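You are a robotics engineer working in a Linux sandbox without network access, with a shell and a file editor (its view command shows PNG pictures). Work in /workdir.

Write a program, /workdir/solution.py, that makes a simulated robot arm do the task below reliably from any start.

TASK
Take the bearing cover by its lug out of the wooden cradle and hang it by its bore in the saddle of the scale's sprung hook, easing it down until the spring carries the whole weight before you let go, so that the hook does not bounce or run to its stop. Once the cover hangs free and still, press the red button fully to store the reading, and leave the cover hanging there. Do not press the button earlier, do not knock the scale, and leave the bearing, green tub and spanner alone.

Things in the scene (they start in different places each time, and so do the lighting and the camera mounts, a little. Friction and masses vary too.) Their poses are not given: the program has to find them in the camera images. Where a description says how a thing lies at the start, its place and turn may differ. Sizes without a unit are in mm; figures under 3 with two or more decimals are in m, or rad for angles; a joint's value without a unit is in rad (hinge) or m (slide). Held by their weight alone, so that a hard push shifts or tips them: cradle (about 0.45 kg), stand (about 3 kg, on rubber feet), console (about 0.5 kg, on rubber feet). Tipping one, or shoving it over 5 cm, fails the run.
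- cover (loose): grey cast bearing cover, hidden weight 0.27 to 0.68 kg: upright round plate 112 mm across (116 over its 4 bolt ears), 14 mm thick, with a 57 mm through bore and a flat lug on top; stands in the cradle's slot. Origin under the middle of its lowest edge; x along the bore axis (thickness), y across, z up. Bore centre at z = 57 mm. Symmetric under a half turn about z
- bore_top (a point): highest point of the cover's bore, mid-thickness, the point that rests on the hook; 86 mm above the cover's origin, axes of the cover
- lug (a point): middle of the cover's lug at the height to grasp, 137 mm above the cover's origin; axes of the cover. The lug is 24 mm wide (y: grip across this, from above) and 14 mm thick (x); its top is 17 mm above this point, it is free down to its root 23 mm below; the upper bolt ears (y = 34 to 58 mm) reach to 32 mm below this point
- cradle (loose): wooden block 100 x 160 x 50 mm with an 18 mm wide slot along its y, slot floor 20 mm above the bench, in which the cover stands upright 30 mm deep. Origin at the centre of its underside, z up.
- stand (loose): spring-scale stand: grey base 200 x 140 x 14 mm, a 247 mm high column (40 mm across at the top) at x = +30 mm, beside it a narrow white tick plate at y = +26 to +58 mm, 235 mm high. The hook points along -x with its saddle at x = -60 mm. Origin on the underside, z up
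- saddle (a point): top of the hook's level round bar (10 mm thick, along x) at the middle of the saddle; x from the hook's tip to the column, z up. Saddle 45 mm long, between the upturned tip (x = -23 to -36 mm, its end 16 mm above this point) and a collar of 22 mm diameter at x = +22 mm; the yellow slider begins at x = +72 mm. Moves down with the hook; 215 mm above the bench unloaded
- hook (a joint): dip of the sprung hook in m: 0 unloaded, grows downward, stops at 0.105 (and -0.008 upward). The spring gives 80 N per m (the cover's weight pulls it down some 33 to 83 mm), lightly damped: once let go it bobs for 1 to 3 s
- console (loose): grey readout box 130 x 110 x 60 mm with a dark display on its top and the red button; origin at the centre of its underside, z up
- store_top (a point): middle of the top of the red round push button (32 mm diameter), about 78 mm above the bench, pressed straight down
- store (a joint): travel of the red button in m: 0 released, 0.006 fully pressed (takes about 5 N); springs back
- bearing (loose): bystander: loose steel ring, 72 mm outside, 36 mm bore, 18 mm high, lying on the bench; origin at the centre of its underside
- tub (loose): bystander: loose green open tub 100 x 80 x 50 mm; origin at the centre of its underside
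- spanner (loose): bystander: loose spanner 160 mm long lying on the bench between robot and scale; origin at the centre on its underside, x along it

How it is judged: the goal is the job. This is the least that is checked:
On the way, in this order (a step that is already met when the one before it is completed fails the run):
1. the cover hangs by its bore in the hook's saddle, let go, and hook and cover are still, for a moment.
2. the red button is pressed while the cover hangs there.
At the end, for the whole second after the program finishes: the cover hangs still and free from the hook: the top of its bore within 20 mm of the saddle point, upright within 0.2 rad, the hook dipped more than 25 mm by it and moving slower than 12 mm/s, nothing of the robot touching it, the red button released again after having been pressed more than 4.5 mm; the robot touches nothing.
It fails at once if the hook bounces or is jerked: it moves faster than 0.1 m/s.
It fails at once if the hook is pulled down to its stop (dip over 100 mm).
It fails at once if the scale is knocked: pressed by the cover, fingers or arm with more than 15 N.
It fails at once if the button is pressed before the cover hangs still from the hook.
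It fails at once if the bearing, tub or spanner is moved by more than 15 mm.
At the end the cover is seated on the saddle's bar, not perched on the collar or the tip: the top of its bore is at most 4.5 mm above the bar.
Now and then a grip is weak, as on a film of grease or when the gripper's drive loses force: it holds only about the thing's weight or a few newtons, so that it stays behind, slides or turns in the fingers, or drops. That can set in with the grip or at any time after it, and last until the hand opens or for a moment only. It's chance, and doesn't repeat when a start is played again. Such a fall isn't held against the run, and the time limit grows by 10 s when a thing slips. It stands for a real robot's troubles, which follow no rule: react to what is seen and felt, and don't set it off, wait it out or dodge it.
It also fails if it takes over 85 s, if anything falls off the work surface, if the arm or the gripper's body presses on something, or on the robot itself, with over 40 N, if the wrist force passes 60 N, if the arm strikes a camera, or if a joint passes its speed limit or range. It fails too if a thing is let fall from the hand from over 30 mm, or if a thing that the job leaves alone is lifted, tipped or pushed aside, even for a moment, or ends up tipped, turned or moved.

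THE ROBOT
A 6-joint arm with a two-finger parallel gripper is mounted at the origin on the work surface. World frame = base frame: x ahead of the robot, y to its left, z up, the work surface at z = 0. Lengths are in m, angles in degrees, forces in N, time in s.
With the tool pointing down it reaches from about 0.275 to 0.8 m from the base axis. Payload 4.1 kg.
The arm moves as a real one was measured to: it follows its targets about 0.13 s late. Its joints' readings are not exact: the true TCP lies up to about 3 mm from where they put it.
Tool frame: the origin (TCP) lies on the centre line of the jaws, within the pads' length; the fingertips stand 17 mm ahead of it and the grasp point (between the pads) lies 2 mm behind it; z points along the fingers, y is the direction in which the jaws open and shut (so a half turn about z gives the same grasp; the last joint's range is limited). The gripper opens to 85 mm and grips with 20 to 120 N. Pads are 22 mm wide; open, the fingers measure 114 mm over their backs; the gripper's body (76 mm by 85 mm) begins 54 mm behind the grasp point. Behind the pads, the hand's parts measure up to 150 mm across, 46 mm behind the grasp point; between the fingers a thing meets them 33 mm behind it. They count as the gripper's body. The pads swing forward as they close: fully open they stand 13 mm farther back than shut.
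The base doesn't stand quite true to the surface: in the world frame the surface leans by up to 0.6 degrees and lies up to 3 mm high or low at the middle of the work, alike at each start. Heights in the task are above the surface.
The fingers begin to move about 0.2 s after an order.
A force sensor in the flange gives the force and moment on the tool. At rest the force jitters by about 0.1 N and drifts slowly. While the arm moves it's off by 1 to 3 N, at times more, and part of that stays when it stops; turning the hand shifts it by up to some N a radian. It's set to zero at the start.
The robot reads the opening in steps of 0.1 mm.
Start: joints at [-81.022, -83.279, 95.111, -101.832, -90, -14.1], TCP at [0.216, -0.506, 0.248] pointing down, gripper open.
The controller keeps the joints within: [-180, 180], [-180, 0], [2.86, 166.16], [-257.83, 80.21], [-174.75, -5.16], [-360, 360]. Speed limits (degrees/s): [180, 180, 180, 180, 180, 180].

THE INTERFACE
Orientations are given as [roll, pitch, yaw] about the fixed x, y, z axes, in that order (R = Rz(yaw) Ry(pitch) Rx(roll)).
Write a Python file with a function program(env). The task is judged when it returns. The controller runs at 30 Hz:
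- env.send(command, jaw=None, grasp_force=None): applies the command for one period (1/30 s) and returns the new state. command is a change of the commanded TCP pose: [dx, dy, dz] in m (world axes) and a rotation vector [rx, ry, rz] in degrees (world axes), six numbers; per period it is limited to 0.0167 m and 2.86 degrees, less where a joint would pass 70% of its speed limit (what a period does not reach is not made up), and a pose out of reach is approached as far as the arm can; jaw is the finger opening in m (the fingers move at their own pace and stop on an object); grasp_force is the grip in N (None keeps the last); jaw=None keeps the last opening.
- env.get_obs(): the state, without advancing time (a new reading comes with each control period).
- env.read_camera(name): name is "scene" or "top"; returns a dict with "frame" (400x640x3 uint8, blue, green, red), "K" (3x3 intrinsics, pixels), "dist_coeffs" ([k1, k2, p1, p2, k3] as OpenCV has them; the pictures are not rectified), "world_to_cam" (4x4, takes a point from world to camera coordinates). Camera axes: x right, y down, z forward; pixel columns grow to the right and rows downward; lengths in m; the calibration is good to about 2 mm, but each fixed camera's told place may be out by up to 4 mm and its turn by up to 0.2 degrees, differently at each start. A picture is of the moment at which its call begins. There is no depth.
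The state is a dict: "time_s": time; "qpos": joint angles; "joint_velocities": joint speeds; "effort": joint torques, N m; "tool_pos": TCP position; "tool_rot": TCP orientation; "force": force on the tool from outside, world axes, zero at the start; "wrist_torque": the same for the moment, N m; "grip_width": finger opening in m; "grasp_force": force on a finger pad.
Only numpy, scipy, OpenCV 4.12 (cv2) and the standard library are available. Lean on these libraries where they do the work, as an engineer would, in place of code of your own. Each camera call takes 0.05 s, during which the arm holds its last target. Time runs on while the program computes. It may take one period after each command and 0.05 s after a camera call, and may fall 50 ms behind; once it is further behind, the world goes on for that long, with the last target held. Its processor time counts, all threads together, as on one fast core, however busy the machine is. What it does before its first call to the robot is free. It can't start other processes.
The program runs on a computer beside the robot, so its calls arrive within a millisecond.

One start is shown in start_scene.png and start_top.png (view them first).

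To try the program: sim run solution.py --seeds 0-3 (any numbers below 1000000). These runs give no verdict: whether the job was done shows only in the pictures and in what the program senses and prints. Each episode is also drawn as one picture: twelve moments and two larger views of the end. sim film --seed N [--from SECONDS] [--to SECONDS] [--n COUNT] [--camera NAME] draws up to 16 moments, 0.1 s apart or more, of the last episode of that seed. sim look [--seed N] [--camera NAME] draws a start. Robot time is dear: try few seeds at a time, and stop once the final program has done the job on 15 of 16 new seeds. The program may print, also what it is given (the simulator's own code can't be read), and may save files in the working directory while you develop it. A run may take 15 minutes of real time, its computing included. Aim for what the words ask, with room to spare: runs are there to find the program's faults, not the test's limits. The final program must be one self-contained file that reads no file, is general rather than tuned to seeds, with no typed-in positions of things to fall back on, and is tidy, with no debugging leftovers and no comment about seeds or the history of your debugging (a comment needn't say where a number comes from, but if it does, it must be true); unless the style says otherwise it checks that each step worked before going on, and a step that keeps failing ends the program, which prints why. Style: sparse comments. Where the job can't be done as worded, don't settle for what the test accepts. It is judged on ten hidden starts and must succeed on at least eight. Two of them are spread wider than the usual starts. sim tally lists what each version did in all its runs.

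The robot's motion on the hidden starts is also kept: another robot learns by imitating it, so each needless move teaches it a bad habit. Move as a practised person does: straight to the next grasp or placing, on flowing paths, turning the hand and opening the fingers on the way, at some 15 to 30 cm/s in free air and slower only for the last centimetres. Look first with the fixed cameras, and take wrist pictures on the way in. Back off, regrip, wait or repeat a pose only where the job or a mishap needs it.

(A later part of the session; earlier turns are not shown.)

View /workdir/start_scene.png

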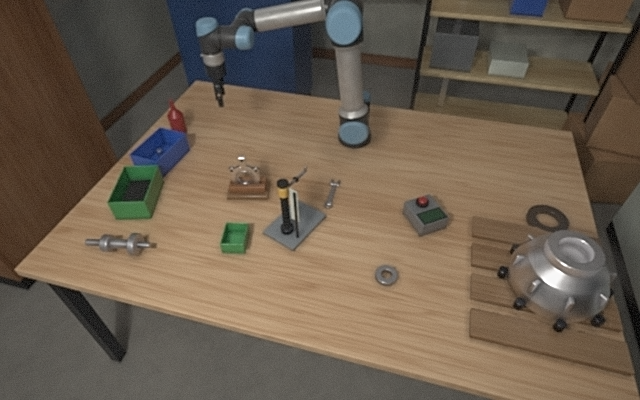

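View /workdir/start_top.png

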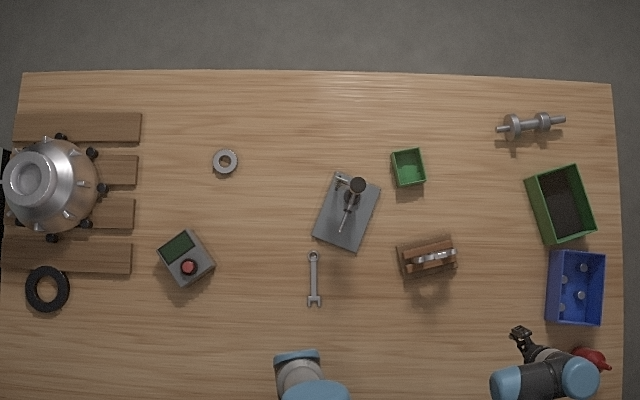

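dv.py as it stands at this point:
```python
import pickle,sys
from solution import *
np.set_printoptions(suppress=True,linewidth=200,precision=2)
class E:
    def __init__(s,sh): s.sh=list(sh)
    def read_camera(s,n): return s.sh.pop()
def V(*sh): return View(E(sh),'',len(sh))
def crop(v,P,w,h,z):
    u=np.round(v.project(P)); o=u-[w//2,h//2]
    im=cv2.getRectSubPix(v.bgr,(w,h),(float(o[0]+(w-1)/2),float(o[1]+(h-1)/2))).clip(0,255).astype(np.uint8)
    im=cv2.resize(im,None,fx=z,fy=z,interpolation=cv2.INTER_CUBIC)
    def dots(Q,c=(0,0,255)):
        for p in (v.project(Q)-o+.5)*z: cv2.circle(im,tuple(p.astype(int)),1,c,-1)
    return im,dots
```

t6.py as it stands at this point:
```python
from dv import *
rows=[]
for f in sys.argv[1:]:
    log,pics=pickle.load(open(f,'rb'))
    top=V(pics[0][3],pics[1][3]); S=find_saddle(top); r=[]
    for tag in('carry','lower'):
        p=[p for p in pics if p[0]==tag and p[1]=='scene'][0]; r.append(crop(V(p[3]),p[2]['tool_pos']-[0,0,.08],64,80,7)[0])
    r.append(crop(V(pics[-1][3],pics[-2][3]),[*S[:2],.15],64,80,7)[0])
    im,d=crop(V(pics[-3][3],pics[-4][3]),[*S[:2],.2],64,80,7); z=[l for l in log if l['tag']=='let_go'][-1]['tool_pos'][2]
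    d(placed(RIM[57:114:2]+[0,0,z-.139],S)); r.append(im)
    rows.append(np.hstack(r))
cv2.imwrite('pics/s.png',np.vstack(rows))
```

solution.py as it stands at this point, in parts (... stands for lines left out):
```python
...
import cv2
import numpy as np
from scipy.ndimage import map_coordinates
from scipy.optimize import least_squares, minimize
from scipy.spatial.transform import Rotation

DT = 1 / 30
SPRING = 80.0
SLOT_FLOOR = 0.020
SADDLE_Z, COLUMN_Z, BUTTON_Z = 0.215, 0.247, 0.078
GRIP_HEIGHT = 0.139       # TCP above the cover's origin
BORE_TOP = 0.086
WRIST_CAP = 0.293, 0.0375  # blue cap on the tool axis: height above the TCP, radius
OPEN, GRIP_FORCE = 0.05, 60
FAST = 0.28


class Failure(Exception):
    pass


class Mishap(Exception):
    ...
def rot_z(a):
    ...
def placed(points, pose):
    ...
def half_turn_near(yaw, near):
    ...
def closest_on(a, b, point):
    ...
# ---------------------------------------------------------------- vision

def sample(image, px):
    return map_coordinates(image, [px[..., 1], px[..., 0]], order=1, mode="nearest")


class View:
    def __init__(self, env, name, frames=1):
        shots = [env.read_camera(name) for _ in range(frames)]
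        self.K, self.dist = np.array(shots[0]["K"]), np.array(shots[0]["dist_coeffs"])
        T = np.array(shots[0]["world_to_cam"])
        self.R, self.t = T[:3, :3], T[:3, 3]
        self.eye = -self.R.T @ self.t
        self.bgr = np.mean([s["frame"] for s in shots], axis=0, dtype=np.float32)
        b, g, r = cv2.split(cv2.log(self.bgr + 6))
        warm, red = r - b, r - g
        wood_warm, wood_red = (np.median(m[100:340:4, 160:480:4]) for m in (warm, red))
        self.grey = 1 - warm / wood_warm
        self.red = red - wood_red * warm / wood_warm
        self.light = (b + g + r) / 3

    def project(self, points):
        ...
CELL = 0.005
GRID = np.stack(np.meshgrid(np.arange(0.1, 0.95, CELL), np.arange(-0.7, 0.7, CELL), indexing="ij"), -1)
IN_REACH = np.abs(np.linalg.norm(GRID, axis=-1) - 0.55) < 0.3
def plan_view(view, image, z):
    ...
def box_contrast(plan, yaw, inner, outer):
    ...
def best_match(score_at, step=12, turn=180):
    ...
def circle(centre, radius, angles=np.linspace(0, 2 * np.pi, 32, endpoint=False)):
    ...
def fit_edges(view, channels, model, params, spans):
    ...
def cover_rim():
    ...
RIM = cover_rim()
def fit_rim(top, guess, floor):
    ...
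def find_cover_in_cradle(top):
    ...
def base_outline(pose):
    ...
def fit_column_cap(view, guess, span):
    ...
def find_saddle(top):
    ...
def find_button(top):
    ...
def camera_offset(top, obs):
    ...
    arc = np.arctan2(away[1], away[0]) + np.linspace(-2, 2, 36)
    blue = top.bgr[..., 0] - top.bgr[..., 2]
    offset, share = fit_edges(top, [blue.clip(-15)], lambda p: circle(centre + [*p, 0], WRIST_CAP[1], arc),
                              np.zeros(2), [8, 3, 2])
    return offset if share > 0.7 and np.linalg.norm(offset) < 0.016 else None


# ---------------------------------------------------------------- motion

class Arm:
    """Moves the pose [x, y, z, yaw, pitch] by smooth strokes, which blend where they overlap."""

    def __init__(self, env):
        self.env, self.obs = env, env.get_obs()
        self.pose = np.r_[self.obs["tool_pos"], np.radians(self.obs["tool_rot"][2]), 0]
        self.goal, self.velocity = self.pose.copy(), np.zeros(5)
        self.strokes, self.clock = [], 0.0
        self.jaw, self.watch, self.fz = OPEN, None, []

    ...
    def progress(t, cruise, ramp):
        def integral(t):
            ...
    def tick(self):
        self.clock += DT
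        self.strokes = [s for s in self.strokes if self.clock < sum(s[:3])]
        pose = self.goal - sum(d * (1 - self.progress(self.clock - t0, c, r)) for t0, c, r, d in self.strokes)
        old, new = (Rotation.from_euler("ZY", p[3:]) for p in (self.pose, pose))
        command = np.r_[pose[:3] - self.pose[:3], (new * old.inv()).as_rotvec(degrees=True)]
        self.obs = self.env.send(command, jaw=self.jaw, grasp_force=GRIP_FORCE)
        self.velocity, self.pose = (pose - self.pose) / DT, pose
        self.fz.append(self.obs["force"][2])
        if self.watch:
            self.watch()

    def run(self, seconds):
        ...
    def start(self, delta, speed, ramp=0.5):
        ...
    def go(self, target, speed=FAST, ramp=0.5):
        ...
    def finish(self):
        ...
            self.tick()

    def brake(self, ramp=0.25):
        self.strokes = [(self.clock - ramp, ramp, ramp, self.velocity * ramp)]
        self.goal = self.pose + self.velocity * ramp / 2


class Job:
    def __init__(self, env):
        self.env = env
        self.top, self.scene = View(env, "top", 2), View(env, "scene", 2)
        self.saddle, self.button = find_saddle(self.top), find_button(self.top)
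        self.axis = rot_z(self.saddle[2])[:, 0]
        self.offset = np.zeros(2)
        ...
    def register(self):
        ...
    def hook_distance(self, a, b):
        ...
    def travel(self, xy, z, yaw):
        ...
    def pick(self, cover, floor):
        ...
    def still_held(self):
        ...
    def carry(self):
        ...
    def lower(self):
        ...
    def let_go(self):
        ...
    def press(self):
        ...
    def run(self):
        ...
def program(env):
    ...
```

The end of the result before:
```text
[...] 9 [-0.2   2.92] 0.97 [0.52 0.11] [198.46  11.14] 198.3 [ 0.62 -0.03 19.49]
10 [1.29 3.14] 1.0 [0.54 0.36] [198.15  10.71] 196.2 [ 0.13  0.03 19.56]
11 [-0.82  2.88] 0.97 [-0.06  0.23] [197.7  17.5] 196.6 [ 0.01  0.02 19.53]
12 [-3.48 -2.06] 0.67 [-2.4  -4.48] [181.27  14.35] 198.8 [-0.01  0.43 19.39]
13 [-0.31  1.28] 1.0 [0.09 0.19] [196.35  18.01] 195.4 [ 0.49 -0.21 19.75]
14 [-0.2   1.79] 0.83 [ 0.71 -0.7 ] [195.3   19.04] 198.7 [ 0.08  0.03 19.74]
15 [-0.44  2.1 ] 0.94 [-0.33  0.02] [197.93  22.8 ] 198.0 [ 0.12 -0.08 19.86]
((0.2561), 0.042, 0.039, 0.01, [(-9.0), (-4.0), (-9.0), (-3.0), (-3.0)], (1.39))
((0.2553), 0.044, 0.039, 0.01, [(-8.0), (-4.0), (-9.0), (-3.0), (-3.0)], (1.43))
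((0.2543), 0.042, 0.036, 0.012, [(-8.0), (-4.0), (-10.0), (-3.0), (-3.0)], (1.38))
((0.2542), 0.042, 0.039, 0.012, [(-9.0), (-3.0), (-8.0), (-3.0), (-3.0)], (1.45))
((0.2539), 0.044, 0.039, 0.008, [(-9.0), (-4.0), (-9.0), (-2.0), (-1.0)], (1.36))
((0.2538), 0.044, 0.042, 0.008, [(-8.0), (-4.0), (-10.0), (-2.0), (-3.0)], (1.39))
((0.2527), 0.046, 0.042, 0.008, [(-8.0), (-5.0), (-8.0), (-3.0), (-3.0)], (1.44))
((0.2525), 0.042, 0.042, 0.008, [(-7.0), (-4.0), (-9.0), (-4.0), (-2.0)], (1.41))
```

```bash
cd /workdir; python3 - <<'E'
s=open('solution.py').read()
head=s[:s.index('# ---------------------------------------------------------------- motion')]
arm=s[s.index('# ---------------------------------------------------------------- motion'):s.index('class Job:')]
head=head.replace('''        self.light = (b + g + r) / 3
''','''        self.light = (b + g + r) / 3
        self.K[:2, 2] += shift
''').replace('def __init__(self, env, name, frames=1):','def __init__(self, env, name, frames=1, shift=(0, 0)):')
head+='''def scene_shift(scene, saddle):
    """Pixel shift that brings the scene camera into line with the top one at the scale."""
    base = np.r_[placed([0.045, 0, 0], saddle)[:2], saddle[2]]
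    seen, _ = fit_edges(scene, [scene.bgr[..., 2] - scene.bgr[..., 0]], base_outline, base, [5, 3, 2])
    return scene.project([*seen[:2], 0.014]) - scene.project([*base[:2], 0.014])


def cover_contour():
    """Points and outward normals of the bore, the plate and the ears, less the part near the fingers."""
    unit = circle(0, 1, np.radians(np.arange(0, 360, 5)))[0][:, ::-1]
    discs = [([0, 0, 0.057], 0.056)] + [([0, y, z], 0.01) for y in (-0.044, 0.044) for z in (0.018, 0.096)]
    points, normals = [discs[0][0] + 0.0285 * unit], [-unit]
    for i, (centre, radius) in enumerate(discs):
        n = unit[::3 if i else 1]
        p = centre + radius * n
        free = np.all([np.linalg.norm(p - c, axis=1) > r - 1e-6 for c, r in discs], axis=0)
        free &= (p[:, 2] < 0.1) | (np.abs(p[:, 1]) > 0.024)
        points.append(p[free])
        normals.append(n[free])
    return np.vstack(points), np.vstack(normals)


CONTOUR = cover_contour()


def find_slide(now, before, origin, yaw):
    """How far the held cover hangs below where it should; None if its outline is unclear."""
    R = rot_z(yaw)
    points, normals = (v @ R.T for v in CONTOUR)
    to_eye = now.eye - origin
    front = 0.007 * np.sign(to_eye @ R[:, 0]) * R[:, 0]
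    points = origin + points - np.sign(normals @ to_eye)[:, None] * front
    along = now.project(points + 1e-3 * np.cross(normals, R[:, 0])) - now.project(points)
    across = along[:, ::-1] * [1, -1] / np.linalg.norm(along, axis=1, keepdims=True)
    slides = np.arange(-0.016, 0.04, 0.001)
    px = now.project(points - slides[:, None, None] * [0, 0, 1]) + np.c_[-1.5:1.6:0.75][..., None, None] * [1, 0]
    step = lambda image: np.abs(sample(image, px + across) - sample(image, px - across))
    new_edge = lambda a, b: np.minimum(step(a), step(a - b))
    score = (new_edge(now.light, before.light) + 0.4 * new_edge(now.grey, before.grey)).clip(0, 0.3).mean(-1).max(0)
    best = score.argmax()
    print("slide", round(slides[best] * 1e3), score[best].round(3), (score[best] / np.median(score)).round(2))
    return slides[best] + 0.005 if score[best] > 1.2 * np.median(score) else None


def find_dip(scene, saddle):
    """The hook's dip, from the lower edge of the yellow slider against the dark spring."""
    column = placed([0.09, 0, 0], saddle)[:2]
    front = column + 0.018 * (scene.eye[:2] - column) / np.linalg.norm(scene.eye[:2] - column)
    z = np.arange(0.04, 0.24, 0.001)
    px = scene.project(np.c_[np.tile(front, (len(z), 1)), z]) + np.c_[-2:3][..., None] * [1, 0]
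    yellow = sample(scene.bgr[..., 1] - scene.bgr[..., 0], px).mean(0)
    rough = max(range(35, len(z) - 22),
                key=lambda k: yellow[k:k + 22].mean() - yellow[k - 35:k - 6].max() - yellow[k - 12:k].mean() / 2)
    step = (yellow[12:] - yellow[:-12])[rough - 16:rough + 5]
    peak = (step - 0.6 * step.max()).clip(1e-9)
    return SLIDER_Z - peak @ z[rough - 10:rough + 11] / peak.sum()


def stirring(views, saddle, dip):
    """Largest change in grey level over the hanging cover and the slider between pictures."""
    points = np.vstack([CONTOUR[0] - [0, 0, BORE_TOP], RIM - [0, 0, BORE_TOP], circle([0.09, 0, -0.016], 0.018)[0]])
    px = views[0].project(placed(points + [0, 0, SADDLE_Z - dip], saddle))
    levels = np.array([sample(cv2.GaussianBlur(v.bgr.mean(2), (0, 0), 1), px) for v in views])
    levels *= levels.mean() / levels.mean(1, keepdims=True)
    return np.percentile(np.ptp(levels, axis=0), 97)


'''
head=head.replace('SADDLE_Z, COLUMN_Z, BUTTON_Z = 0.215, 0.247, 0.078','SADDLE_Z, COLUMN_Z, SLIDER_Z, BUTTON_Z = 0.215, 0.247, 0.199, 0.078')
arm+='''    def recoil(self):
        """Give up the target's lead over the arm at once."""
        self.strokes, self.goal = [], np.r_[self.obs["tool_pos"], self.pose[3:]]


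'''
arm=arm.replace('''/ 2


    def recoil''','''/ 2

    def recoil''')
job='''# ---------------------------------------------------------------- the job

class Job:
    def __init__(self, env):
        self.env = env
        self.top, self.scene = View(env, "top", 2), View(env, "scene", 2)
        self.saddle, self.button = find_saddle(self.top), find_button(self.top)
        self.shift = scene_shift(self.scene, self.saddle)
        self.offset = np.zeros(2)
        self.arm = Arm(env)

    def side_view(self):
        return View(self.env, "scene", shift=self.shift)

    def register(self):
        """Measure the top camera's offset from the robot anew and steer by the change."""
        obs = self.env.get_obs()
        offset = camera_offset(View(self.env, "top"), obs)
        print("offset", offset)
        if offset is not None:
            self.arm.start(self.offset - offset, 0.04, 0.3)
            self.offset = offset

    def at_scale(self, x, y):
        return placed([x, y, 0], self.saddle)[:2]

    def scale_distance(self, xy):
        parts = [(-0.035, 0), (0.03, 0), (0.09, 0), (0.09, 0.05), (0, 0.05), (0, -0.05)]
        return min(np.linalg.norm(xy - self.at_scale(*p)) for p in parts)

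    def travel(self, xy, z, yaw):
        """Take the empty hand to a place, round the robot's base and over the scale."""
        arm = self.arm
        end = np.r_[xy - self.offset, z, yaw, 0]
        line = np.linspace(arm.goal, end, 41)[1:-1]
        low = np.flatnonzero([p[2] < OVER_SCALE and self.scale_distance(p[:2]) < 0.11 for p in line])
        vias = {i: np.r_[line[i, :2], OVER_SCALE, line[i, 3:]] for i in low[[0, -1] if len(low) else []]}
        radius = np.linalg.norm(line[:, :2], axis=1)
        i = radius.argmin()
        if radius[i] < 0.3 and 0 < i < len(line) - 1:
            vias.setdefault(i, line[i])[:2] *= 0.32 / radius[i]
        for i in sorted(vias):
            arm.go(vias[i])
        arm.go(end)

    def pick(self, cover, floor):
        arm = self.arm
        arm.jaw, arm.fz = OPEN, []
        yaw = half_turn_near(cover[2], arm.goal[3])
        self.travel(cover[:2], floor + GRIP_HEIGHT + 0.075, yaw)
        arm.start([0, 0, -0.075], 0.11)
        arm.run(0.5)
        self.register()
        arm.finish()
        arm.jaw = 0
        arm.run(0.2)
        self.empty += arm.fz
        for _ in range(24):
            arm.tick()
            if arm.obs["grasp_force"] > GRIP_FORCE / 2:
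                break
        arm.run(0.1)
        if not 0.02 < arm.obs["grip_width"] < 0.027:
            raise Mishap("the fingers did not close on the lug")

    def still_held(self):
        if self.arm.obs["grip_width"] < 0.018:
            raise Mishap("the cover slipped out of the fingers")

    def carry(self):
        """Lift the cover and bring it in front of the hook's tip."""
        arm = self.arm
        arm.watch = self.still_held
        height = SADDLE_Z + GRIP_HEIGHT - BORE_TOP + HEADROOM
        arm.start([0, 0, height - arm.goal[2]], 0.18)
        arm.run(0.55)
        arm.fz = []
        yaw = half_turn_near(self.saddle[2], arm.goal[3])
        here = rot_z(-self.saddle[2])[:2, :2] @ (arm.goal[:2] - self.saddle[:2])
        if here[0] > -0.09:
            arm.go(np.r_[self.at_scale(-0.09, np.sign(here[1]) * 0.08) - self.offset, height, yaw], 0.22)
        arm.go(np.r_[self.at_scale(-0.08, 0) - self.offset, height, yaw], 0.2)
        arm.run(0.45)

    def thread(self):
        """Pass the bore over the hook's tip to the middle of the saddle."""
        arm = self.arm
        for attempt in range(3):
            obs = self.env.get_obs()
            origin = obs["tool_pos"] + [*self.offset, -GRIP_HEIGHT]
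            slide = find_slide(self.side_view(), self.scene, origin, np.radians(obs["tool_rot"][2]))
            speed = 0.03 if attempt or slide is None else 0.09
            slide = 0.008 * (attempt + 1) if slide is None else slide if attempt or slide > 0.005 else 0
            self.touch_z = SADDLE_Z + GRIP_HEIGHT - BORE_TOP + slide
            rise = self.touch_z + HEADROOM - arm.goal[2]
            if abs(rise) > 0.001:
                arm.run(arm.start([0, 0, rise], 0.1, 0.3))
            rest = obs["wrist_torque"]
            travel = arm.start(self.saddle[:2] - self.offset - arm.goal[:2], speed, 0.4)
            for _ in range(round((travel + 0.3) / DT)):
                arm.tick()
                if np.linalg.norm(arm.obs["wrist_torque"] - rest) > 0.6:
                    break
            else:
                return
            print("The cover touched the hook; backing off.")
            arm.recoil()
            arm.go(self.at_scale(-0.08, 0) - self.offset, 0.08, 0.2)
            arm.finish()
            arm.run(0.2)
        raise Failure("the bore does not pass over the hook")

    def lower(self):
        """Ease the cover down to where the spring carries it."""
        arm = self.arm
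        empty = np.mean(self.empty)
        weight = np.clip(empty - np.mean(arm.fz), 2.65, 6.67)
        dip = weight / SPRING
        self.register()
        balance = self.touch_z - dip
        cruise = arm.start([0, 0, balance + 0.001 - arm.goal[2]], 0.045, 0.4)
        arm.run(max(cruise - 0.3, (HEADROOM + 0.028) / 0.045))
        for _ in range(4):
            z = arm.obs["tool_pos"][2]
            seen_dip = find_dip(self.side_view(), self.saddle)
            by_sight = z + seen_dip - dip
            by_feel = np.mean(arm.z[-10:]) + (np.mean(arm.fz[-10:]) - empty) / SPRING
            print("W", weight.round(2), "balance", np.round([balance, by_sight, by_feel], 4), "dip", seen_dip)
            balance = np.median([balance, by_sight, by_feel])
            if abs(balance - arm.goal[2]) > 0.004:
                arm.start([0, 0, balance - arm.goal[2]], 0.025, 0.3)
            arm.finish()
            arm.run(0.2)
            if seen_dip > 0.008 and abs(np.mean(arm.fz[-6:]) - empty) < 1.3:
                return
        if abs(seen_dip - dip) > 0.01:
            raise Failure("the spring does not take the cover's weight")

    def let_go(self):
        """Ease the pad force to nothing, so that any weight left over slides on to the spring slowly."""
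        arm = self.arm
        arm.watch = None
        stiffness, lag = 48e3, 7
        orders = [arm.obs["grip_width"] - 0.0006] * lag
        wanted = arm.obs["grasp_force"]
        while wanted > 0:
            wanted -= max(0.17 * (wanted - 1), 1.6 * DT)
            slack = orders[-lag] + arm.obs["grasp_force"] / stiffness
            orders.append(max(orders[-1], slack - wanted / stiffness))
            arm.jaw = orders[-1]
            arm.tick()
        for gap in np.r_[np.geomspace(3e-6, 0.002, 14), np.linspace(0.0028, 0.008, 7)]:
            arm.jaw = orders[-1] + gap
            arm.tick()
        arm.jaw = 0.04
        arm.run(0.2)
        if arm.obs["grip_width"] < 0.026:
            raise Failure("the fingers do not open")

    def withdraw(self):
        arm = self.arm
        arm.start([0, 0, max(OVER_SCALE - arm.goal[2], 0.05)], 0.16)
        arm.run(0.5)

    def await_stillness(self):
        for _ in range(20):
            views = [self.side_view()]
            for _ in range(2):
                self.arm.run(0.07)
                views.append(self.side_view())
            dip = np.median([find_dip(v, self.saddle) for v in views])
            print("dip", dip, dip * 80, "stir", stirring(views, self.saddle, dip))
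            if dip < 0.02:
                raise Mishap("the cover does not hang on the hook")
            if stirring(views, self.saddle, dip) < 12:
                return
        raise Failure("the cover does not come to rest")

    def go_to_button(self):
        arm = self.arm
        arm.jaw, yaw = 0, arm.goal[3]
        near = self.scale_distance(self.button) < 0.13
        if near:
            yaw = half_turn_near(self.saddle[2] + np.pi / 2, yaw)
        self.travel(self.button, OVER_SCALE if near else 0.19, yaw)
        arm.run(arm.start([0, 0, BUTTON_Z + FINGERTIP + 0.009 - arm.goal[2]], 0.16) + 0.15)
        self.register()
        arm.finish()

    def press(self):
        arm = self.arm
        bottom = BUTTON_Z + FINGERTIP - 0.006
        for _ in range(2):
            rest = np.mean(arm.fz[-5:])
            arm.start([0, 0, bottom - 0.009 - arm.goal[2]], 0.012, 0.15)
            while arm.strokes and arm.obs["force"][2] - rest < 8:
                arm.tick()
            pressed = arm.obs["force"][2] - rest >= 8 and abs(arm.obs["tool_pos"][2] - bottom) < 0.0065
            print("bottom", arm.obs["tool_pos"][2])
            arm.recoil()
            arm.run(0.1)
            arm.start([0, 0, 0.035], 0.12, 0.3)
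            arm.finish()
            arm.run(0.15)
            if pressed:
                return
            self.register()
        raise Failure("the button does not go down fully")

    def stand_aside(self, spot):
        """Move to the nearest place from which the arm hides nothing round the spot from the top camera."""
        arm, eye = self.arm, self.top.eye
        shade = lambda p: eye[:2] + (p - eye[:2]) * eye[2] / (eye[2] - 0.55)

        def hides(p):
            out = p / np.linalg.norm(p)
            right = np.array([out[1], -out[0]])
            chain = [shade(q) for q in (p, p - 0.1 * out, p - 0.1 * out + 0.14 * right, 0.05 * right)]
            return min(np.linalg.norm(closest_on(a, b, spot) - spot) for a, b in zip(chain, chain[1:])) < 0.26

        places = [r * np.array([np.cos(a), np.sin(a)]) for r in (0.33, 0.42, 0.51) for a in np.arange(-1.2, 1.21, 0.15)]
        places.sort(key=lambda p: np.linalg.norm(p - arm.goal[:2]))
        self.travel(next((p for p in places if not hides(p)), places[-1]), OVER_SCALE, arm.goal[3])
        arm.finish()
        arm.run(0.15)

    def find_again(self, cover, floor):
        """After a mishap: where the cover stands now, or None if it hangs on the hook."""
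        arm = self.arm
        arm.watch, arm.jaw = None, OPEN
        spot = arm.obs["tool_pos"][:2]
        lifted = arm.obs["tool_pos"][2] - floor - GRIP_HEIGHT
        arm.brake()
        if floor == SLOT_FLOOR and 0.01 < lifted < 0.065 and np.linalg.norm(spot - cover[:2]) < 0.02:
            return cover, floor
        self.withdraw()
        self.stand_aside(spot)
        if find_dip(self.side_view(), self.saddle) > 0.02:
            return None, None
        top = View(self.env, "top", 2)
        self.saddle = find_saddle(top)
        cover = find_cover_in_cradle(top)
        if cover is None:
            raise Failure("the cover has fallen where it cannot be taken by its lug")
        return cover, SLOT_FLOOR

    def run(self):
        cover, floor = find_cover_in_cradle(self.top), SLOT_FLOOR
        if cover is None:
            raise Failure("the cover is not to be seen in its cradle")
        print(cover, self.saddle, self.button)
        self.empty = []
        for _ in range(4):
            try:
                if cover is not None:
                    self.pick(cover, floor)
                    self.carry()
                    self.thread()
                    self.lower()
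                    self.let_go()
                    self.withdraw()
                self.go_to_button()
                self.await_stillness()
                return self.press()
            except Mishap as why:
                print(f"Mishap: {why}.", self.arm.obs["time_s"])
                cover, floor = self.find_again(cover, floor)
        raise Failure("the cover could not be hung in four tries")


def program(env):
    try:
        Job(env).run()
        print("The cover hangs on the scale and the reading is stored.")
    except Failure as why:
        print(f"Stopped: {why}.")
'''
head=head.replace("FAST = 0.28","FINGERTIP = 0.017\nHEADROOM = 0.036          # top of the bore above the saddle while it passes the tip\nOVER_SCALE = 0.295\nFAST = 0.28")
arm=arm.replace("self.jaw, self.watch, self.fz = OPEN, None, []","self.jaw, self.watch, self.fz, self.z = OPEN, None, [], []").replace('''        if self.watch:''','''        self.z.append(self.obs["tool_pos"][2])
        if self.watch:''')
open('solution.py','w').write(head+arm+job)
E
cat solution.py harness.py > dev.py; sim run dev.py --seeds 6-11 | grep -v offset
```

```text
seed 6: ran (21.42 s, 0.12 s of it while the program computed)
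  peaks (forces smoothed over 0.04 s; joint_speed as a share of its limit): {'wrist_N': 21.07, 'joint_speed': 0.25}
  printed:
    [ 0.49880301  0.35292041 -0.13564018] [ 0.5205297   0.10674435 -0.19910184] [ 0.37956757 -0.21482141]
    slide -5 0.253 1.86
    W 4.31 balance [0.2141 0.2167 0.2189] dip 0.028289798516306974
    dip 0.05520829850237957 4.416663880190366 stir 2.0970736
    bottom 0.0917245973566836
    The cover hangs on the scale and the reading is stored.
    log 6188
seed 7: ran (20.32 s, 0.12 s of it while the program computed)
  peaks (forces smoothed over 0.04 s; joint_speed as a share of its limit): {'wrist_N': 21.98, 'joint_speed': 0.17}
  printed:
    [ 0.51832455 -0.31196331 -0.39029934] [0.49218878 0.07895437 0.50343279] [0.3499479  0.36241608]
    slide -8 0.174 1.59
    W 4.78 balance [0.2083 0.206  0.2071] dip 0.029287341183492605
    dip 0.05709757918637526 4.567806334910021 stir 2.0320275
    bottom 0.08943597873664791
    The cover hangs on the scale and the reading is stored.
    log 5818
seed 8: ran (21.46 s, 0.12 s of it while the program computed)
  peaks (forces smoothed over 0.04 s; joint_speed as a share of its limit): {'wrist_N': 16.93, 'joint_speed': 0.4}
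  printed:
    [0.47044672 0.34466849 0.58026149] [ 0.51765344 -0.02169496 -0.29711547] [ 0.49063415 -0.21002976]
    slide -3 0.27 1.69
    W 4.19 balance [0.2156 0.2179 0.2223] dip 0.026517205123336274
    dip 0.05534764574315992 4.427811659452794 stir 1.8290062
    bottom 0.09175120987706602
    The cover hangs on the scale and the reading is stored.
    log 8013
seed 9: ran (21.4 s, 0.13 s of it while the program computed)
  peaks (forces smoothed over 0.04 s; joint_speed as a share of its limit): {'wrist_N': 17.03, 'joint_speed': 0.41}
  printed:
    [ 0.5817186  -0.30507682 -0.18025233] [ 0.48940982  0.16585863 -0.19526278] [0.5520929  0.32546293]
    slide -4 0.275 1.64
    W 3.54 balance [0.2238 0.222  0.2363] dip 0.013962945065328108
    dip 0.03721727127068003 2.9773817016544024 stir 2.2892082
    bottom 0.08954101885123499
    The cover hangs on the scale and the reading is stored.
    log 7679
seed 10: ran (20.81 s, 0.11 s of it while the program computed)
  peaks (forces smoothed over 0.04 s; joint_speed as a share of its limit): {'wrist_N': 20.84, 'joint_speed': 0.28}
  printed:
    [ 0.47278746  0.16154573 -0.67404733] [ 0.64982541  0.10961644 -0.25748839] [ 0.4015221  -0.32631942]
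    slide -5 0.259 1.69
    W 5.49 balance [0.1993 0.2006 0.2022] dip 0.041839646753184884
    dip 0.0670367257469161 5.362938059753288 stir 2.3599522
    bottom 0.09227786635221615
    The cover hangs on the scale and the reading is stored.
    log 9249
seed 11: ran (22.11 s, 0.12 s of it while the program computed)
  peaks (forces smoothed over 0.04 s; joint_speed as a share of its limit): {'wrist_N': 21.63, 'joint_speed': 0.19}
  printed:
    [ 0.36713227 -0.19976086 -0.28305738] [0.59392586 0.05032716 0.17984233] [0.32493797 0.2978977 ]
    Mishap: the cover slipped out of the fingers. 3.875
    slide -8 0.282 1.74
    W 3.67 balance [0.2221 0.2222 0.2294] dip 0.017632512112894905
    dip 0.04327960162087971 3.4623681296703768 stir 2.0599182
    bottom 0.08969329734265154
    The cover hangs on the scale and the reading is stored.
    log 10075
seed 6 drawn, picture: /workdir/pics/film_27_6.png
seed 7 drawn, picture: /workdir/pics/film_27_7.png
seed 8 drawn, picture: /workdir/pics/film_27_8.png
seed 9 drawn, picture: /workdir/pics/film_27_9.png
seed 10 drawn, picture: /workdir/pics/film_27_10.png
seed 11 drawn, picture: /workdir/pics/film_27_11.png
6 run
```

```bash
cd /workdir; python3 plot.py logs/r10075.pkl pics/p0.png; cat > t8.py <<'E'
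from dv import *
T=[]
for f in sys.argv[1:]:
    log,pics=pickle.load(open(f,'rb'))
    L=[l for l in log if l['tag']=='let_go']
    if not L: continue
    print(f,len(L),np.array([l['grasp_force'] for l in L])[6::3])
    print('   resid',np.array([(l['tool_pos'][2]-l['cmd'][2])*1e3/.09 for l in L])[6::3].round(1))
    top=V(pics[0][3],pics[1][3]); S=find_saddle(top)
    im,d=crop(V(pics[-3][3],pics[-4][3]),[*S[:2],.2],72,72,6); z=L[-1]['tool_pos'][2]
    d(placed(RIM[57:114:2]+[0,0,z-.139],S)); cv2.putText(im,f[5:],(3,14),0,.5,(0,255,255)); T.append(im)
    T.append(crop(V(pics[-1][3],pics[-2][3]),[*S[:2],.16],72,72,6)[0])
while len(T)%4: T.append(T[0]*0)
cv2.imwrite('pics/s.png',np.vstack([np.hstack(T[i:i+4]) for i in range(0,len(T),4)]))
E
python3 t8.py logs/r{6188,5818,8013,7679,9249,10075}.pkl
```

View /workdir/pics/p0.png

View /workdir/pics/s.png

```text
logs/r6188.pkl 80 [59.98 59.98 34.66  5.41  1.29  1.37  1.37  1.37  1.37  1.35  1.3   1.25  1.18  1.1   1.01  0.94  0.88  0.79  0.73  0.6   0.43  0.26  0.    0.    0.  ]
   resid [-0.2 -0.2 -0.2 -0.2 -0.  -0.   0.1  0.1 -0.   0.1  0.1 -0.   0.1  0.1  0.1  0.   0.  -0.  -0.   0.1 -0.  -0.1 -0.  -0.1 -0. ]
logs/r5818.pkl 80 [60.25 60.25 37.46  5.28  1.35  1.3   1.3   1.3   1.3   1.3   1.25  1.21  1.15  1.08  1.01  0.94  0.89  0.82  0.76  0.65  0.51  0.36  0.    0.    0.  ]
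   resid [-0.8 -0.8 -0.8 -0.8 -0.4 -0.4 -0.5 -0.5 -0.5 -0.4 -0.4 -0.4 -0.5 -0.5 -0.3 -0.4 -0.3 -0.4 -0.3 -0.3 -0.2 -0.1  0.  -0.  -0. ]
logs/r8013.pkl 80 [60.68 60.68 34.42  5.15  0.89  0.89  0.89  0.89  0.89  0.89  0.89  0.89  0.88  0.84  0.8   0.75  0.7   0.64  0.57  0.58  0.5   0.11  0.    0.    0.  ]
   resid [-0.7 -0.7 -0.7 -0.7 -0.4 -0.5 -0.3 -0.4 -0.4 -0.3 -0.4 -0.4 -0.4 -0.3 -0.3 -0.3 -0.5 -0.4 -0.4 -0.3 -0.3 -0.2 -0.1 -0.1  0. ]
logs/r7679.pkl 80 [60.24 60.24 37.62  5.47  1.3   1.3   1.3   1.3   1.3   1.3   1.25  1.21  1.15  1.08  1.    0.92  0.86  0.79  0.72  0.61  0.51  0.6   0.01  0.    0.  ]
   resid [0.3 0.3 0.4 0.4 0.5 0.5 0.6 0.5 0.4 0.5 0.5 0.5 0.5 0.5 0.5 0.4 0.5 0.5 0.5 0.5 0.5 0.2 0.4 0.1 0.1]
logs/r9249.pkl 80 [60.6  60.6  35.1   5.51  1.24  1.24  1.24  1.24  1.24  1.24  1.21  1.17  1.12  1.05  0.98  0.9   0.83  0.75  0.68  0.54  0.06  0.01  0.    0.    0.  ]
   resid [-0.4 -0.5 -0.4 -0.4 -0.1 -0.1 -0.1 -0.1 -0.1 -0.1 -0.1 -0.1 -0.1 -0.2 -0.1 -0.1 -0.1 -0.  -0.  -0.1  0.1  0.  -0.   0.   0. ]
logs/r10075.pkl 80 [61.98 61.98 35.98  2.92  0.92  0.89  0.89  0.89  0.89  0.89  0.89  0.89  0.88  0.84  0.81  0.75  0.69  0.64  0.58  0.48  0.11  0.03  0.    0.    0.  ]
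   resid [-0.1 -0.2 -0.  -0.2  0.1  0.   0.   0.1  0.   0.   0.   0.1  0.   0.   0.1  0.   0.1  0.2  0.1  0.1  0.1 -0.  -0.  -0.  -0.1]
```

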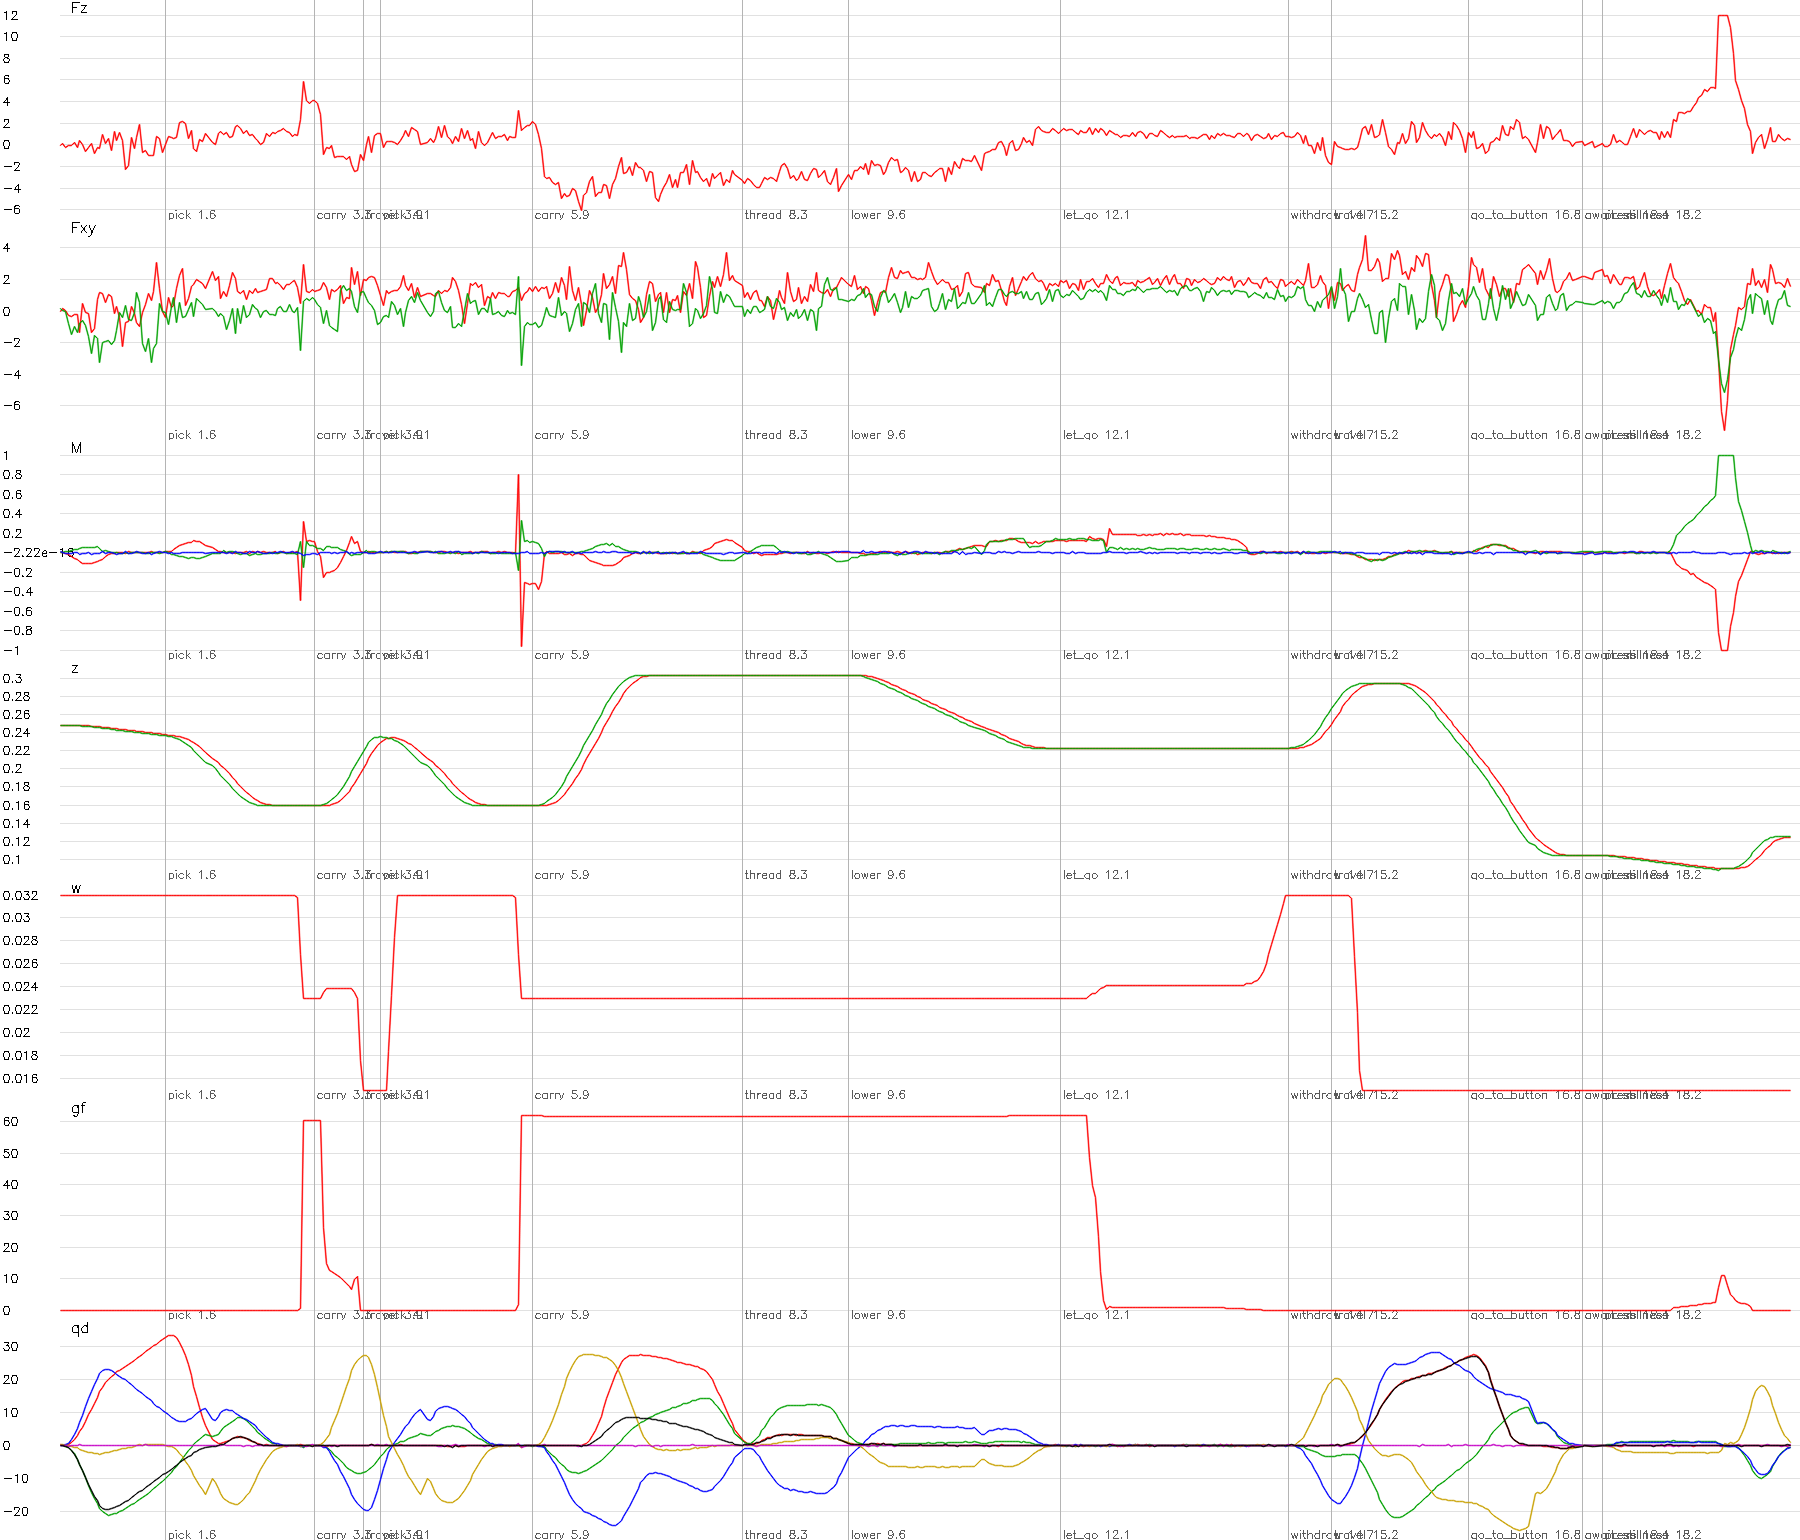

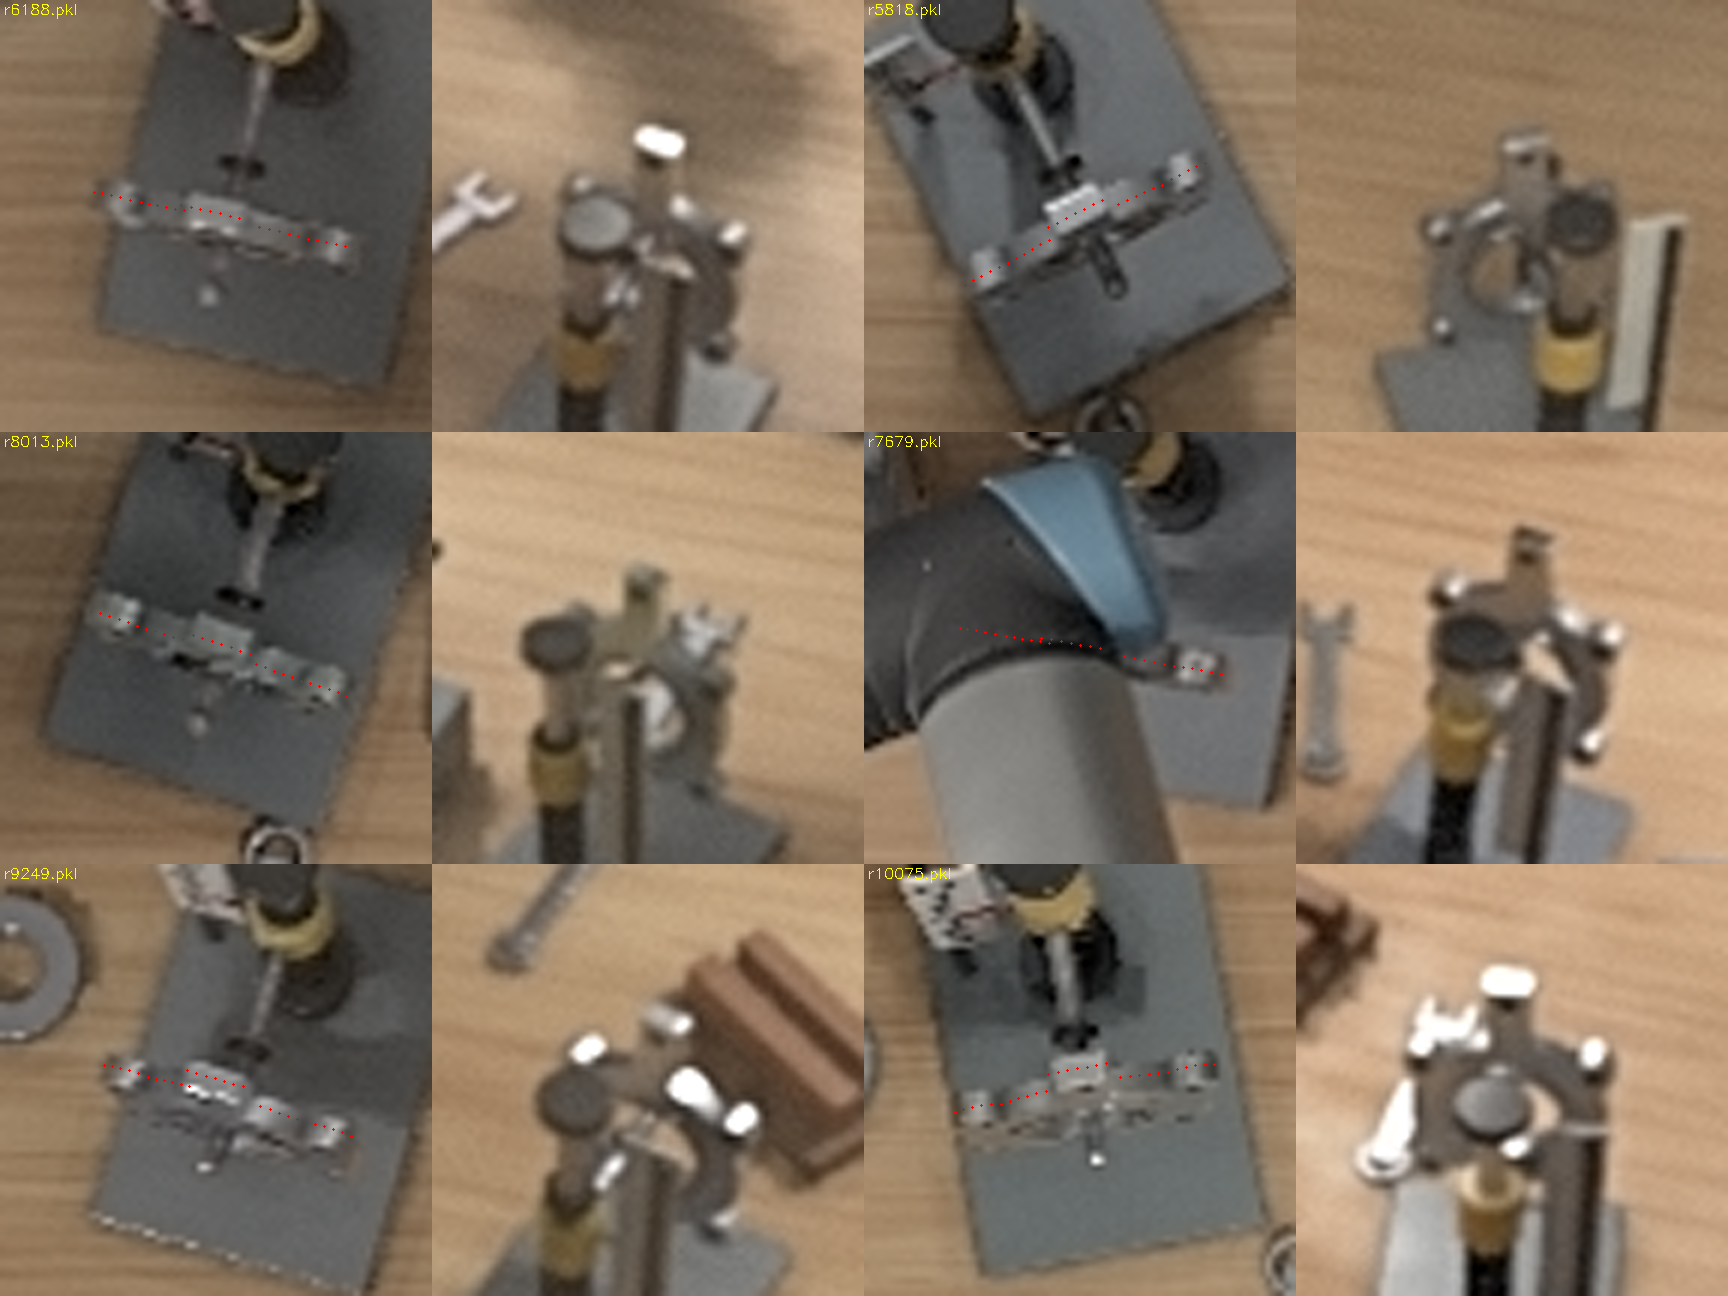

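```bash
cd /workdir; cat > t9.py <<'E'
from dv import *
for f in sys.argv[1:]:
    log,pics=pickle.load(open(f,'rb'))
    L=[l for l in log if l['tag']=='let_go']
    w=L[0]['grip_width']
    print(f,w,' '.join(f"{(L[i-7]['jaw']-w)*1e3:.3f}:{L[i]['grasp_force']:.2f}/{L[i]['wrist_torque'][0]:.2f}" for i in list(range(7,22))+list(range(22,60,4))+list(range(60,76))))
E
python3 t9.py logs/r{7679,9249,10075,2}.pkl
```

```text
logs/r7679.pkl 0.02294 -0.390:60.24/0.10 -0.216:60.24/0.09 -0.072:60.24/0.09 0.048:49.31/0.13 0.148:41.30/0.11 0.231:37.62/0.11 0.299:25.38/0.11 0.566:14.45/0.10 0.787:5.47/0.10 0.971:0.13/0.03 1.124:1.29/0.31 1.124:1.30/0.23 1.124:1.30/0.23 1.124:1.30/0.24 1.124:1.30/0.23 1.124:1.30/0.22 1.124:1.30/0.22 1.124:1.30/0.23 1.124:1.29/0.23 1.128:1.22/0.22 1.132:1.15/0.21 1.140:1.05/0.20 1.149:0.94/0.20 1.159:0.86/0.18 1.170:0.77/0.15 1.176:0.72/0.15 1.178:0.70/0.14 1.181:0.67/0.14 1.186:0.61/0.12 1.195:0.51/0.10 1.210:0.51/0.06 1.233:0.51/0.07 1.272:0.61/0.09 1.337:0.61/0.08 1.443:0.60/0.07 1.619:0.46/-0.01 1.908:0.03/0.01 2.386:0.01/-0.02 3.173:0.00/-0.01 3.973:0.00/-0.01 4.840:0.00/-0.01
logs/r9249.pkl 0.02294 -0.389:60.60/-0.23 -0.214:60.60/-0.24 -0.068:60.60/-0.23 0.052:47.35/-0.24 0.153:38.67/-0.24 0.236:35.10/-0.23 0.305:23.56/-0.23 0.573:13.29/-0.24 0.796:5.51/-0.23 0.981:1.44/-0.15 1.134:1.25/-0.16 1.134:1.24/-0.16 1.134:1.24/-0.17 1.134:1.24/-0.17 1.134:1.24/-0.16 1.134:1.24/-0.16 1.134:1.24/-0.17 1.134:1.24/-0.17 1.134:1.24/-0.17 1.137:1.18/-0.16 1.141:1.12/-0.15 1.148:1.03/-0.15 1.156:0.93/-0.14 1.166:0.83/-0.12 1.177:0.72/-0.10 1.183:0.68/-0.11 1.185:0.65/-0.09 1.189:0.61/-0.09 1.194:0.54/-0.07 1.203:0.43/-0.04 1.217:0.27/-0.03 1.241:0.06/0.03 1.280:0.04/0.04 1.345:0.04/0.03 1.451:0.01/0.01 1.626:0.00/0.01 1.916:0.00/0.01 2.393:0.00/0.01 3.180:0.00/0.02 3.980:0.00/0.02 4.847:0.00/0.01
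logs/r10075.pkl 0.02294 -0.384:61.98/0.12 -0.205:61.98/0.12 -0.056:61.98/0.12 0.067:48.79/0.17 0.170:39.80/0.15 0.255:35.98/0.13 0.326:23.48/0.15 0.600:12.29/0.14 0.828:2.92/0.14 1.017:0.11/0.06 1.174:0.98/0.25 1.174:0.92/0.18 1.174:0.89/0.19 1.174:0.89/0.19 1.174:0.89/0.18 1.174:0.89/0.19 1.174:0.89/0.19 1.174:0.89/0.18 1.174:0.89/0.18 1.174:0.89/0.19 1.174:0.88/0.19 1.179:0.83/0.17 1.184:0.77/0.17 1.192:0.69/0.16 1.201:0.62/0.14 1.206:0.58/0.14 1.208:0.57/0.13 1.211:0.53/0.12 1.217:0.48/0.10 1.225:0.39/0.09 1.240:0.25/0.05 1.264:0.11/-0.01 1.303:0.03/-0.02 1.367:0.03/-0.02 1.474:0.03/-0.01 1.649:0.01/0.01 1.939:0.00/0.01 2.416:0.00/-0.01 3.203:0.00/0.00 4.003:0.00/-0.00 4.870:0.00/0.01
logs/r2.pkl 0.02294 0.376:59.64/0.18 0.525:23.05/0.19 0.652:15.23/0.19 0.760:10.55/0.18 0.853:6.86/0.16 0.931:3.59/0.13 0.997:0.06/0.01 1.229:0.67/-0.07 1.427:0.26/0.13 1.427:0.40/0.08 1.427:0.35/0.08 1.427:0.36/0.07 1.427:0.36/0.09 1.427:0.36/0.08 1.427:0.36/0.08 1.427:0.36/0.08 1.427:0.36/0.08 1.427:0.36/0.07 1.427:0.36/0.07 1.427:0.36/0.08 1.427:0.36/0.08 1.427:0.36/0.08 1.427:0.36/0.09 1.427:0.36/0.08 1.429:0.34/0.08 1.431:0.32/0.08 1.432:0.31/0.08 1.433:0.31/0.07 1.434:0.30/0.07 1.436:0.29/0.07 1.437:0.27/0.08 1.440:0.25/0.06 1.444:0.21/0.06 1.451:0.16/0.04 1.462:0.07/0.02 1.482:0.02/0.01 1.516:0.02/0.00 1.574:0.04/0.02 1.673:0.00/-0.01 1.840:0.00/0.00 2.125:0.00/0.01
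```

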